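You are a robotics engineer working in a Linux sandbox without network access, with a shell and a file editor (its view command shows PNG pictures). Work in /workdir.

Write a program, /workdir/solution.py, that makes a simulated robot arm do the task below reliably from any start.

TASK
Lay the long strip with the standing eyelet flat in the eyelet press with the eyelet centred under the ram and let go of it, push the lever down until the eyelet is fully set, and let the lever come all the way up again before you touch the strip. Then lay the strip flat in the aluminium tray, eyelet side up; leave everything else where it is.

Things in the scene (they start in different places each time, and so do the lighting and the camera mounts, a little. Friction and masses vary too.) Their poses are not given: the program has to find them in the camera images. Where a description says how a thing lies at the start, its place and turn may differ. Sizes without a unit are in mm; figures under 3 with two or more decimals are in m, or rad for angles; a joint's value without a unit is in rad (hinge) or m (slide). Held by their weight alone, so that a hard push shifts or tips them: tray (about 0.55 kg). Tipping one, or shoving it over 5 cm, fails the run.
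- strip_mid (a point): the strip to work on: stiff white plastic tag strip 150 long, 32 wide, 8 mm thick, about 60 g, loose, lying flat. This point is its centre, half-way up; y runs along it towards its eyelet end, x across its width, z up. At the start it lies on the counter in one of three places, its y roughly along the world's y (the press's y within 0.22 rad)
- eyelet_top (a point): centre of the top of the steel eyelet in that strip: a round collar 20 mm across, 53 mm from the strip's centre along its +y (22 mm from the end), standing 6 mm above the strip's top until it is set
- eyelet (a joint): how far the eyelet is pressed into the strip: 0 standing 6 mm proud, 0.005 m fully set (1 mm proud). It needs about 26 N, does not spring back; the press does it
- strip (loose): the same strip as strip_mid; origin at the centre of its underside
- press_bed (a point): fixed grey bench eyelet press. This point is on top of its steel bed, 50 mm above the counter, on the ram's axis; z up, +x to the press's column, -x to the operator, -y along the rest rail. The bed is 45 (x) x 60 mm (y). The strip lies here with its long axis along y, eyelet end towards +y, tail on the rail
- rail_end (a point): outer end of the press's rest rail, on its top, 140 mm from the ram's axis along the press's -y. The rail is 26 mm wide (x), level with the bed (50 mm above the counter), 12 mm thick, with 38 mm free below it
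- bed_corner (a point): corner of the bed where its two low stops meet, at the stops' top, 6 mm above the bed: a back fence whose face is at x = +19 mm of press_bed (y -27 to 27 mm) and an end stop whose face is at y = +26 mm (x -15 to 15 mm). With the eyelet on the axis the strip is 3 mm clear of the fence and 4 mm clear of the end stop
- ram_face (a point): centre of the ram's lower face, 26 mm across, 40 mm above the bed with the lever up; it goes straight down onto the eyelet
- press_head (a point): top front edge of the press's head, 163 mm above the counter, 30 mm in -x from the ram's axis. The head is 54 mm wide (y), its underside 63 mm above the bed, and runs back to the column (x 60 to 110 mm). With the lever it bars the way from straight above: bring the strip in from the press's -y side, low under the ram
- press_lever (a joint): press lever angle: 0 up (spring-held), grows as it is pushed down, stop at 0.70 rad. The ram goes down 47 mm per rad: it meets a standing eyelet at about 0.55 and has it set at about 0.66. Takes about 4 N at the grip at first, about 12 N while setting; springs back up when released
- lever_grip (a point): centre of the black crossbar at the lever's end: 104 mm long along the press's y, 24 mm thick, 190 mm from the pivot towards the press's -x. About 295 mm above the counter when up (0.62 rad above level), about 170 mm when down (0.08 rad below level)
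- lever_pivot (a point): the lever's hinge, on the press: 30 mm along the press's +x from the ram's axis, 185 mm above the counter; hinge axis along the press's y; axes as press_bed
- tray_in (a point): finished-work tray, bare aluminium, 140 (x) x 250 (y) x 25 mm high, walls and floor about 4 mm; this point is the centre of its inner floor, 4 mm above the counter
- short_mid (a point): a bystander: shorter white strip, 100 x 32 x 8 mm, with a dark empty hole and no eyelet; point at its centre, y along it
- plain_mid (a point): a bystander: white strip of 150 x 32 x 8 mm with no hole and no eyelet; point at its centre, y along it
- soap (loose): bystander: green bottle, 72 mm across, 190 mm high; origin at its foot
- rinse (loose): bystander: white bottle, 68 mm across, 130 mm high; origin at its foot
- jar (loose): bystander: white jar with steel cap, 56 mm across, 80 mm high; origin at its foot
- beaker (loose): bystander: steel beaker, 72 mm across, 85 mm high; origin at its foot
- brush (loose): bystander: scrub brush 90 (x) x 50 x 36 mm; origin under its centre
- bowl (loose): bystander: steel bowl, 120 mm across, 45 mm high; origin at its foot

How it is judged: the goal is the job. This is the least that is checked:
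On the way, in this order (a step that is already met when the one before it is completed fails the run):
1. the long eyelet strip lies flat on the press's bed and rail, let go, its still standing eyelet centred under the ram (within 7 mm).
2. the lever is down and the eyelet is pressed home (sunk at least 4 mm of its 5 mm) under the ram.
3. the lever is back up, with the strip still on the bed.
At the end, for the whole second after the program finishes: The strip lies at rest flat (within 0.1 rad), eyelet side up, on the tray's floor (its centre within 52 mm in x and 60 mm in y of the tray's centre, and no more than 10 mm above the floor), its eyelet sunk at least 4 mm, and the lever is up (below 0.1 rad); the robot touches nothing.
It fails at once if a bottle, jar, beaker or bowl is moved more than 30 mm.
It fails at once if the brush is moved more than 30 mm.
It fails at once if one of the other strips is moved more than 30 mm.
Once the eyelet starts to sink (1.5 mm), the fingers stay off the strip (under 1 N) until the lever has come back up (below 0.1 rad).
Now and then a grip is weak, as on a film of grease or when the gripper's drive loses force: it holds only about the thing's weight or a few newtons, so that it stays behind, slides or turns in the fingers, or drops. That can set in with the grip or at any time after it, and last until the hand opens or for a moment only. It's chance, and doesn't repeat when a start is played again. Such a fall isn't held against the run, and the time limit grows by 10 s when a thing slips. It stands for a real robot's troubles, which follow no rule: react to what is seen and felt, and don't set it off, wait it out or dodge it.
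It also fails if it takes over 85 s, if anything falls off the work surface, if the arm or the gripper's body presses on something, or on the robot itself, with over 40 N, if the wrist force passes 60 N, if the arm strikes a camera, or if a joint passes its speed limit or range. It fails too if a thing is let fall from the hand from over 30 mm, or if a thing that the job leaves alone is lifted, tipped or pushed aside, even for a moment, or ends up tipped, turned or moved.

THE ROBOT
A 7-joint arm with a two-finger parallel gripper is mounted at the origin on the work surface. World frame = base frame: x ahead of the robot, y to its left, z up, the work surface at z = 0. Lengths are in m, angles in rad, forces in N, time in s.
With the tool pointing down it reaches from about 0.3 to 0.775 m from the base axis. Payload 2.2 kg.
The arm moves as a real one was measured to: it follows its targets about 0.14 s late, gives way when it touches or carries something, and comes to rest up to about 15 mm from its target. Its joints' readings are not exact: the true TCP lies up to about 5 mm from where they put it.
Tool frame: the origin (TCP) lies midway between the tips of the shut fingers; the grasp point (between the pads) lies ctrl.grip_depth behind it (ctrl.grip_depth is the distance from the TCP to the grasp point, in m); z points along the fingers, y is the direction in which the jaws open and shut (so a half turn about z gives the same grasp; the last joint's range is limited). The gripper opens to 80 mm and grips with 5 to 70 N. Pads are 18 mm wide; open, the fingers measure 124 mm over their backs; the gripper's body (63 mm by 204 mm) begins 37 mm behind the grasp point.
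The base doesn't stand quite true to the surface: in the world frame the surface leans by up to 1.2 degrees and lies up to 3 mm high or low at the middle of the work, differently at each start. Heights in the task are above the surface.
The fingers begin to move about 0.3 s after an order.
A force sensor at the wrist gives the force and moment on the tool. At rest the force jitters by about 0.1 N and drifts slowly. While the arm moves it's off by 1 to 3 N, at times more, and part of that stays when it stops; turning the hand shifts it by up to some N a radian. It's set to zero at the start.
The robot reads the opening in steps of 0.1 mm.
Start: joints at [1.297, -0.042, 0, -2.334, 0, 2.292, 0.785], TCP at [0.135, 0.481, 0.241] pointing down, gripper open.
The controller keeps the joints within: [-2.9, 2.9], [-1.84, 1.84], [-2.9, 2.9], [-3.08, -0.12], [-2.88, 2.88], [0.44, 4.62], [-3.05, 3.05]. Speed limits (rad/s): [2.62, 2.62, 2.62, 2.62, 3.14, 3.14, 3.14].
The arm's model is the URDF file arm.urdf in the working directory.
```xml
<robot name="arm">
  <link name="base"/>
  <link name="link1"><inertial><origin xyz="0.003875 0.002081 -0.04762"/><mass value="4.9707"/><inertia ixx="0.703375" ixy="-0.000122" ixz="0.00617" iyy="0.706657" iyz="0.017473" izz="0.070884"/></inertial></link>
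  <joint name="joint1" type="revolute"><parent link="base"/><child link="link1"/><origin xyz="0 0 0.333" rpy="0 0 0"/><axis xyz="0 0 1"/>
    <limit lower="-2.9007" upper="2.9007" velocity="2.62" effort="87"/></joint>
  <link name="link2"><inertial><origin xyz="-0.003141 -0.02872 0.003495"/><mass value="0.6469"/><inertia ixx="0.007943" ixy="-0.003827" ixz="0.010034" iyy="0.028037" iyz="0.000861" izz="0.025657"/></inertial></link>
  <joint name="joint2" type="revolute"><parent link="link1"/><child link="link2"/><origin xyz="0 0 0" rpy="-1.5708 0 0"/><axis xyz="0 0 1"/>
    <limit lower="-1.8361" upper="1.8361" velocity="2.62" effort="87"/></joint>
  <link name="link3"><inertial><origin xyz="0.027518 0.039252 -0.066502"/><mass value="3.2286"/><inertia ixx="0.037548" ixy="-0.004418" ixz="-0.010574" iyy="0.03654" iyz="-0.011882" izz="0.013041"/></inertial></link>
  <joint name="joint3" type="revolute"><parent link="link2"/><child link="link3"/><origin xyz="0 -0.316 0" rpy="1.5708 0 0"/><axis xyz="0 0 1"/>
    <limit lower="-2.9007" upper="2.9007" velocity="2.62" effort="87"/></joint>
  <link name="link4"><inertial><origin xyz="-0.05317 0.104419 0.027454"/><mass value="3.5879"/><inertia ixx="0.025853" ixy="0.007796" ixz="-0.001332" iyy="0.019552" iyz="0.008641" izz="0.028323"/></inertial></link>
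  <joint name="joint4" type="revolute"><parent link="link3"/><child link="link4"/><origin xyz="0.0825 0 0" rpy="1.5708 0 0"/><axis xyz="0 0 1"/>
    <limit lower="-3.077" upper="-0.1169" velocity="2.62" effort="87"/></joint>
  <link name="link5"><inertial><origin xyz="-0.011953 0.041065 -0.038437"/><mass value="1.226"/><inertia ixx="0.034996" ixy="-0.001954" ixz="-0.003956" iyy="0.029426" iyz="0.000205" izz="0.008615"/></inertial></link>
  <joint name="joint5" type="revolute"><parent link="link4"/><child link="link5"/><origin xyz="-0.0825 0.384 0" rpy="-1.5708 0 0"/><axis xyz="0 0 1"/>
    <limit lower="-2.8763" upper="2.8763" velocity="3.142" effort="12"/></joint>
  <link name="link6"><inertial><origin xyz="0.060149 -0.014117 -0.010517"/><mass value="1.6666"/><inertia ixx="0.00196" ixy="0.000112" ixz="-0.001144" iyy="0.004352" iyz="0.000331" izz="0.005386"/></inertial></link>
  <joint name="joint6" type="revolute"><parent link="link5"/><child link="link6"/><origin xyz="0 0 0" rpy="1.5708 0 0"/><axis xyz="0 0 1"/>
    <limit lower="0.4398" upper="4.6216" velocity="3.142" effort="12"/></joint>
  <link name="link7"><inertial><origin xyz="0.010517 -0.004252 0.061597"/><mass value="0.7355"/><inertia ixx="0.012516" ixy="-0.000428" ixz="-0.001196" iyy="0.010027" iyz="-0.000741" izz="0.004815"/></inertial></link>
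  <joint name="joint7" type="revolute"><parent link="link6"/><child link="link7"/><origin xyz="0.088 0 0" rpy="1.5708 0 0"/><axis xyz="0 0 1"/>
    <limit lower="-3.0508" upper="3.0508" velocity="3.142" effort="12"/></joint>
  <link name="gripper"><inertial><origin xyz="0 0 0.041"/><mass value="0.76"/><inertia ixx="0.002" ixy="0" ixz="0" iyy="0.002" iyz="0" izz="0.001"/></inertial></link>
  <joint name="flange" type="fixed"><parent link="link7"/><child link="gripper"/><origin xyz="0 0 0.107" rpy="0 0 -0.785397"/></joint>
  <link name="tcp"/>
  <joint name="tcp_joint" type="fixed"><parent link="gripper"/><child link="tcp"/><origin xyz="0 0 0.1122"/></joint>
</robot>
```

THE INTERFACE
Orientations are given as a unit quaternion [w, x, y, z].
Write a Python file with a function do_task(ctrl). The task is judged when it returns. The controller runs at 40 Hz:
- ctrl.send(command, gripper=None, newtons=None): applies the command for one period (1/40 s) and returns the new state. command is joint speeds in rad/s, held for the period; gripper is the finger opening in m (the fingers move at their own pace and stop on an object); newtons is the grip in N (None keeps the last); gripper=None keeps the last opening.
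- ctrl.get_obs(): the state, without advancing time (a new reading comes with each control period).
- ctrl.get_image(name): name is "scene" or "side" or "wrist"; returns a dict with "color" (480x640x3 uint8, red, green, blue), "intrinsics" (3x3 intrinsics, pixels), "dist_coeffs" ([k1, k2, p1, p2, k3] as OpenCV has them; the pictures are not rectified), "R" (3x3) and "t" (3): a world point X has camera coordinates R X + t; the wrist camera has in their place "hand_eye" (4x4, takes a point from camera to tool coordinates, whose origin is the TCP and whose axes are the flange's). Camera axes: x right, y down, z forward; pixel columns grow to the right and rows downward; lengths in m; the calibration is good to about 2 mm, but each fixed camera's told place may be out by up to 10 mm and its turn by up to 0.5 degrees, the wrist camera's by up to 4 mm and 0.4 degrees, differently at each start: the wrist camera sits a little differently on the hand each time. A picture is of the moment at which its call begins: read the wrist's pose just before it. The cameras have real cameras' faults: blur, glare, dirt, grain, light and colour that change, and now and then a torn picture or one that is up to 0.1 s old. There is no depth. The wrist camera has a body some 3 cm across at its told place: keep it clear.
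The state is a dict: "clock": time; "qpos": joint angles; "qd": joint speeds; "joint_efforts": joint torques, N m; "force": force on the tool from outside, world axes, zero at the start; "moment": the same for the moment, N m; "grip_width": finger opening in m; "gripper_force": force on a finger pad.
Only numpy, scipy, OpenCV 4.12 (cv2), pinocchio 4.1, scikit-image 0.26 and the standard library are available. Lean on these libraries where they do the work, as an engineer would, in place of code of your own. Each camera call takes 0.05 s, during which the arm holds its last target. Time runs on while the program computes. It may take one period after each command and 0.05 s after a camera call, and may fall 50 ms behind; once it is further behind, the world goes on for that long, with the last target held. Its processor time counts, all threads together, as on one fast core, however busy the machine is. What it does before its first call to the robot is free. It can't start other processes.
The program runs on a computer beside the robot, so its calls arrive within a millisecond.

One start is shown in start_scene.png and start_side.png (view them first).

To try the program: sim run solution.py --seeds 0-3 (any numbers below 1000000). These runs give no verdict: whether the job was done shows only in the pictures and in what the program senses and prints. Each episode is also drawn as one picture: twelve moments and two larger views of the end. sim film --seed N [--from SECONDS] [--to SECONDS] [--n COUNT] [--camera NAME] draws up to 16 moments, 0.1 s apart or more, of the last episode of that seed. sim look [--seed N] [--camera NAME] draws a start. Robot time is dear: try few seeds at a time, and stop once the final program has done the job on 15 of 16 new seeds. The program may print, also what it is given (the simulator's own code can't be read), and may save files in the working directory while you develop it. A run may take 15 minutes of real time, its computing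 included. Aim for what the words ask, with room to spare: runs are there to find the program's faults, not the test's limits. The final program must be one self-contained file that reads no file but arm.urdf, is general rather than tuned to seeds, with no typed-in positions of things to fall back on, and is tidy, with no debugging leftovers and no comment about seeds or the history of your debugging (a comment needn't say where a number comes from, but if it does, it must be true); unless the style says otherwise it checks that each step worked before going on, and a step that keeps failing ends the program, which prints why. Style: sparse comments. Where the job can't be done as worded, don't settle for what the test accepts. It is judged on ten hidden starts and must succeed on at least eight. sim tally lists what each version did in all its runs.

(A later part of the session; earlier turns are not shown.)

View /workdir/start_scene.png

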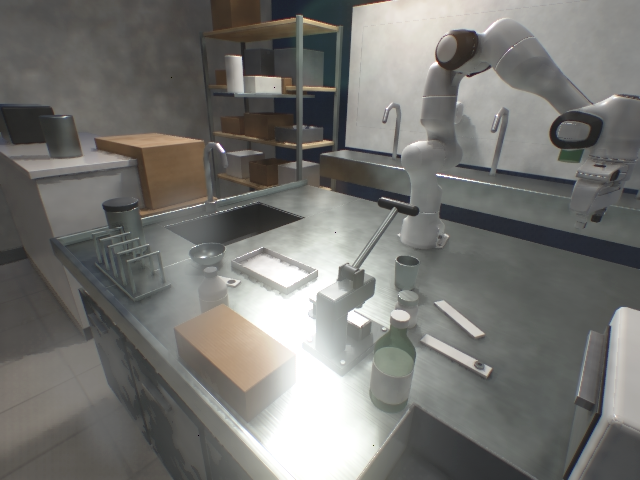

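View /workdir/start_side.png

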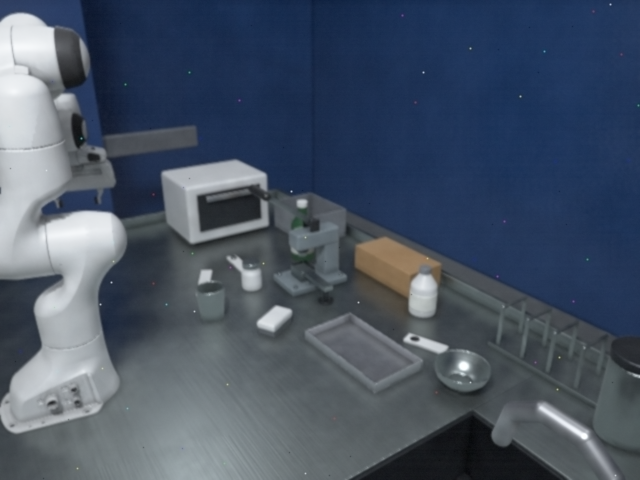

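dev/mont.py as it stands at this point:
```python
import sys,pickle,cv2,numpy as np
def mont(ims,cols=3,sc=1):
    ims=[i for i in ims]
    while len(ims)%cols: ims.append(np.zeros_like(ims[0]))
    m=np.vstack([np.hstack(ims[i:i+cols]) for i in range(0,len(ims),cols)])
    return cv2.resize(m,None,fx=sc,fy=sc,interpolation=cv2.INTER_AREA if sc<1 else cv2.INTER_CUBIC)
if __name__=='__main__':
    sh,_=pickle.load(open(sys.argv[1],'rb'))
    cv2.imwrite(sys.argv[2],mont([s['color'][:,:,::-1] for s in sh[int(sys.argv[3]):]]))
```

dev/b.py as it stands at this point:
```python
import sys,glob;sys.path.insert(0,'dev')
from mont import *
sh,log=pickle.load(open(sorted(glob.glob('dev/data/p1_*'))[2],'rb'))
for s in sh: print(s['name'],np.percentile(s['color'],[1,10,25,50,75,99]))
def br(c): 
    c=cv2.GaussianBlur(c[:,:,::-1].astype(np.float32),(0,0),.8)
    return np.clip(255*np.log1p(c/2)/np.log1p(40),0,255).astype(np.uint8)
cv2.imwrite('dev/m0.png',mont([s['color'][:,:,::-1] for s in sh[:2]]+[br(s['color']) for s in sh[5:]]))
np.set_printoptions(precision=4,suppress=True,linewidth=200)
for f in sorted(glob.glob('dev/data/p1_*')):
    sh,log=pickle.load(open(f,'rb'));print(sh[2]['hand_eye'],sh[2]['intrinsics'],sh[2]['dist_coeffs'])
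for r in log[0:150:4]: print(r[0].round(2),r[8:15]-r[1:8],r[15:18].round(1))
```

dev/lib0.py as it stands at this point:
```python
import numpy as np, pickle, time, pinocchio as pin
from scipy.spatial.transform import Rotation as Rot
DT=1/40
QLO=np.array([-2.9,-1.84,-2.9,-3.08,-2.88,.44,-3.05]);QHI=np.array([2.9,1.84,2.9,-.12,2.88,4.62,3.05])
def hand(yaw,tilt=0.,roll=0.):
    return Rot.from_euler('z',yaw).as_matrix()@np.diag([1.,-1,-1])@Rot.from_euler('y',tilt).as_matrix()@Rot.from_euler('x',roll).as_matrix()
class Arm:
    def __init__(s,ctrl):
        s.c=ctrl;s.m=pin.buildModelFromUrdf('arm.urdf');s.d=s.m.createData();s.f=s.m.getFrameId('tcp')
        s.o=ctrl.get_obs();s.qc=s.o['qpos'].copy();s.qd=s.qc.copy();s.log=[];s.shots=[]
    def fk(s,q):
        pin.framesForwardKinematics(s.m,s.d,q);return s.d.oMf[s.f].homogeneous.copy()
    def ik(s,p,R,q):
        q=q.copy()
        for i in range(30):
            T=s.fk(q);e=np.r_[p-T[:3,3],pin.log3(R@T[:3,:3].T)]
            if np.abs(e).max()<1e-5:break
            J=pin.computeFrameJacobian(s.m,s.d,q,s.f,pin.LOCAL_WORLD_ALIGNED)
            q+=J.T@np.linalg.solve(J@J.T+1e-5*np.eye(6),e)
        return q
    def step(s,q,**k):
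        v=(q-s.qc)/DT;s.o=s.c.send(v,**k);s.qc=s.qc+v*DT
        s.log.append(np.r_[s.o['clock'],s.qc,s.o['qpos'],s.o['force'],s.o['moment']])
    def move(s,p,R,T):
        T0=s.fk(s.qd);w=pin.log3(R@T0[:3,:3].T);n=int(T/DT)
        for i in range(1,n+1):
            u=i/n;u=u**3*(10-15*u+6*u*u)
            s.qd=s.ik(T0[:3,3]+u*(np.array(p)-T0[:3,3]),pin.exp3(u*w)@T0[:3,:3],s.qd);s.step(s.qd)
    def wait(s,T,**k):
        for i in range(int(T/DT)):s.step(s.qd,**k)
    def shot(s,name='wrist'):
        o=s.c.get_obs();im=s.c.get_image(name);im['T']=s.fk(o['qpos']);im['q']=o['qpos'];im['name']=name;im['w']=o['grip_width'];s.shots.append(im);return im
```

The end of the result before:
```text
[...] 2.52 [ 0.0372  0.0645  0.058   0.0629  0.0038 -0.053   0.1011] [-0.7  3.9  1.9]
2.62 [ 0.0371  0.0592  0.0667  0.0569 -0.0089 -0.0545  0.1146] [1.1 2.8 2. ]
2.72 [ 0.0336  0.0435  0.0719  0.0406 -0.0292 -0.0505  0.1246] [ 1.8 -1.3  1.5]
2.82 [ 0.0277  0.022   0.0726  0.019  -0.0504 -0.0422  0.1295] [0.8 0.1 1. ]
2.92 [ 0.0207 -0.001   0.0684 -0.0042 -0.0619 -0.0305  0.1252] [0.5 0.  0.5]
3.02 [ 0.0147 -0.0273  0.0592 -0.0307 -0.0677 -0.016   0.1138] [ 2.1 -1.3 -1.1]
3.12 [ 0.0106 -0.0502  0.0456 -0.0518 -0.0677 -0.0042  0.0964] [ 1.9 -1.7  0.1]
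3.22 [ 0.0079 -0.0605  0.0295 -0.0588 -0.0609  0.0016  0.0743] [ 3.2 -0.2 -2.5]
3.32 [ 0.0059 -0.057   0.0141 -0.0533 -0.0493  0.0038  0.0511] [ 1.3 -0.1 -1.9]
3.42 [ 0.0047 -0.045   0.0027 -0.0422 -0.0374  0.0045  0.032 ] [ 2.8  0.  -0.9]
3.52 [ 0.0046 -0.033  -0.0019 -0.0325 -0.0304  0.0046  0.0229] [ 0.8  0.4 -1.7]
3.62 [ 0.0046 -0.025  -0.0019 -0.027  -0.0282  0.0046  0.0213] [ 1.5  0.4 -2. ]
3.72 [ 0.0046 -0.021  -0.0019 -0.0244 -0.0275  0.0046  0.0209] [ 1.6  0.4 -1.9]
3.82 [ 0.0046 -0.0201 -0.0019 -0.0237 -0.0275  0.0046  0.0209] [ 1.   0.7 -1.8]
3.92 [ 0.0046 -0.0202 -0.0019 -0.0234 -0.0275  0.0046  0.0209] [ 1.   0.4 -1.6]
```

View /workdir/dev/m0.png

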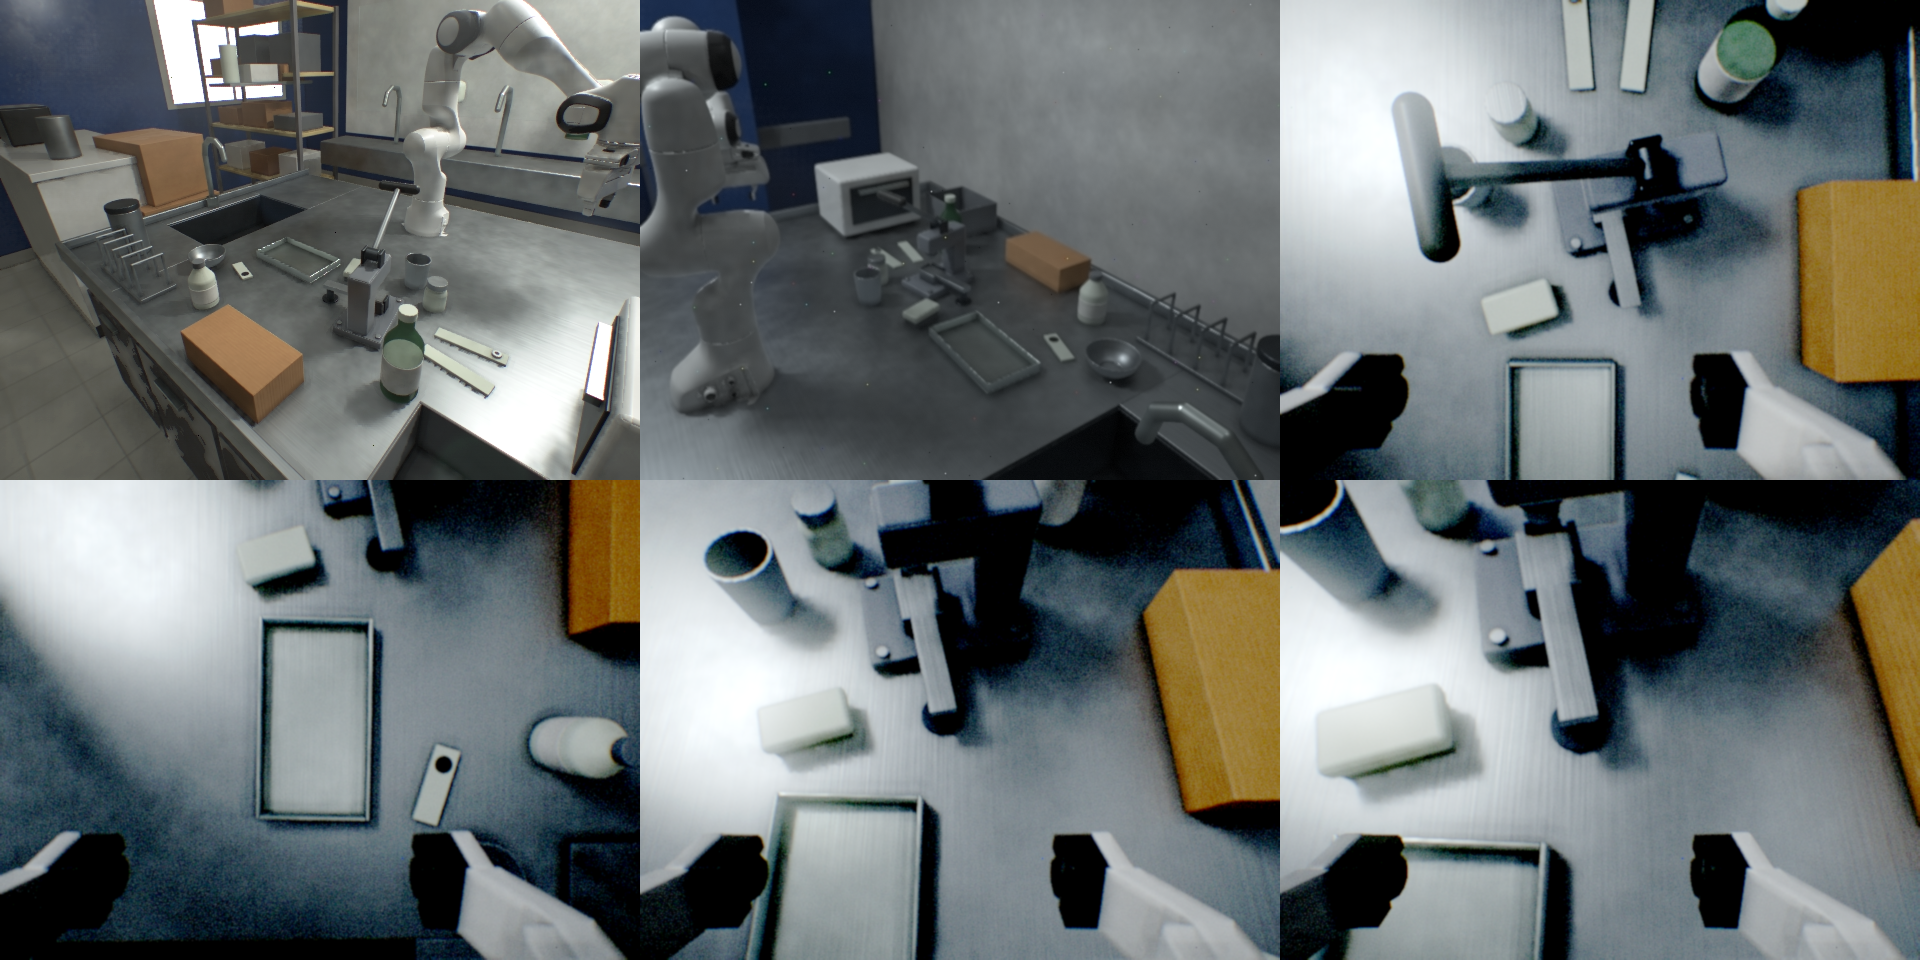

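```bash
cd /workdir; sed -i "s/s.o\['force'\],s.o\['moment'\]\])/s.o['force'],s.o['moment'],s.o['qd'],s.o['joint_efforts'],s.o['grip_width'],s.o['gripper_force']])/" dev/lib0.py
cat dev/lib0.py > dev/p2.py; cat >> dev/p2.py <<'E'
def do_task(ctrl):
    np.set_printoptions(precision=4,suppress=True)
    a=Arm(ctrl);a.shot('scene');a.shot('side');a.shot()
    for w in (0.05,0.032,0.0):
        a.wait(.9,gripper=w);a.shot()
    a.wait(.1,gripper=.08)
    a.move((.2,.45,.42),hand(np.pi/2,0),1.2)
    y=np.pi/2-.2
    for p,yw,t,T in [((.56,.18,.40),y,.31,1.6),((.58,.02,.38),y,.31,1.),((.57,-.1,.30),y,.7,1.3),((.575,-.02,.16),y,.7,1.3),((.575,-.02,.10),y,.5,1.),((.575,-.04,.12),y,.35,1.),((.56,-.1,.12),y,1.0,1.3),((.54,-.12,.2),y-.5,1.0,1.3)]:
        R=hand(yw,t);a.move(p,R,T);a.wait(.4);im=a.shot()
    a.move((.54,-.2,.25),hand(y,.3),1.5)
    for d in [(.01,0,0),(0,.01,0),(0,0,-.02),(-.02,-.02,0),(0,0,.03)]:
        T=a.fk(a.qd);a.move(T[:3,3]+d,T[:3,:3],.8);a.wait(.2)
    pickle.dump((a.shots,np.array(a.log)),open(f'dev/data/p2.pkl','wb'))
E
sim run dev/p2.py --seeds 0; python3 - <<'E'
import sys;sys.path.insert(0,'dev')
from mont import *
sh,_=pickle.load(open('dev/data/p2.pkl','rb'))
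cv2.imwrite('dev/m0.png',mont([s['color'][:,:,::-1] for s in sh[2:6]],2,1.3))
cv2.imwrite('dev/m1.png',mont([s['color'][:,:,::-1] for s in sh[6:10]],2,1.5))
cv2.imwrite('dev/m2.png',mont([s['color'][:,:,::-1] for s in sh[10:14]],2,1.5))
print([s['w'] for s in sh])
E
```

View /workdir/dev/m0.png

View /workdir/dev/m1.png

View /workdir/dev/m2.png

```text
seed 0: ran (25.47 s)
  peaks (forces smoothed over 0.04 s; joint_speed as a share of its limit): {'wrist_N': 1.91, 'joint_speed': 0.35}
seed 0 drawn, picture: /workdir/pics/film_5_0.png
1 run
[0.08047, 0.08047, 0.08047, 0.05005, 0.031979999999999995, 0.00052, 0.07995, 0.07995, 0.07995, 0.07995, 0.07995, 0.07995, 0.07995, 0.07995]
```

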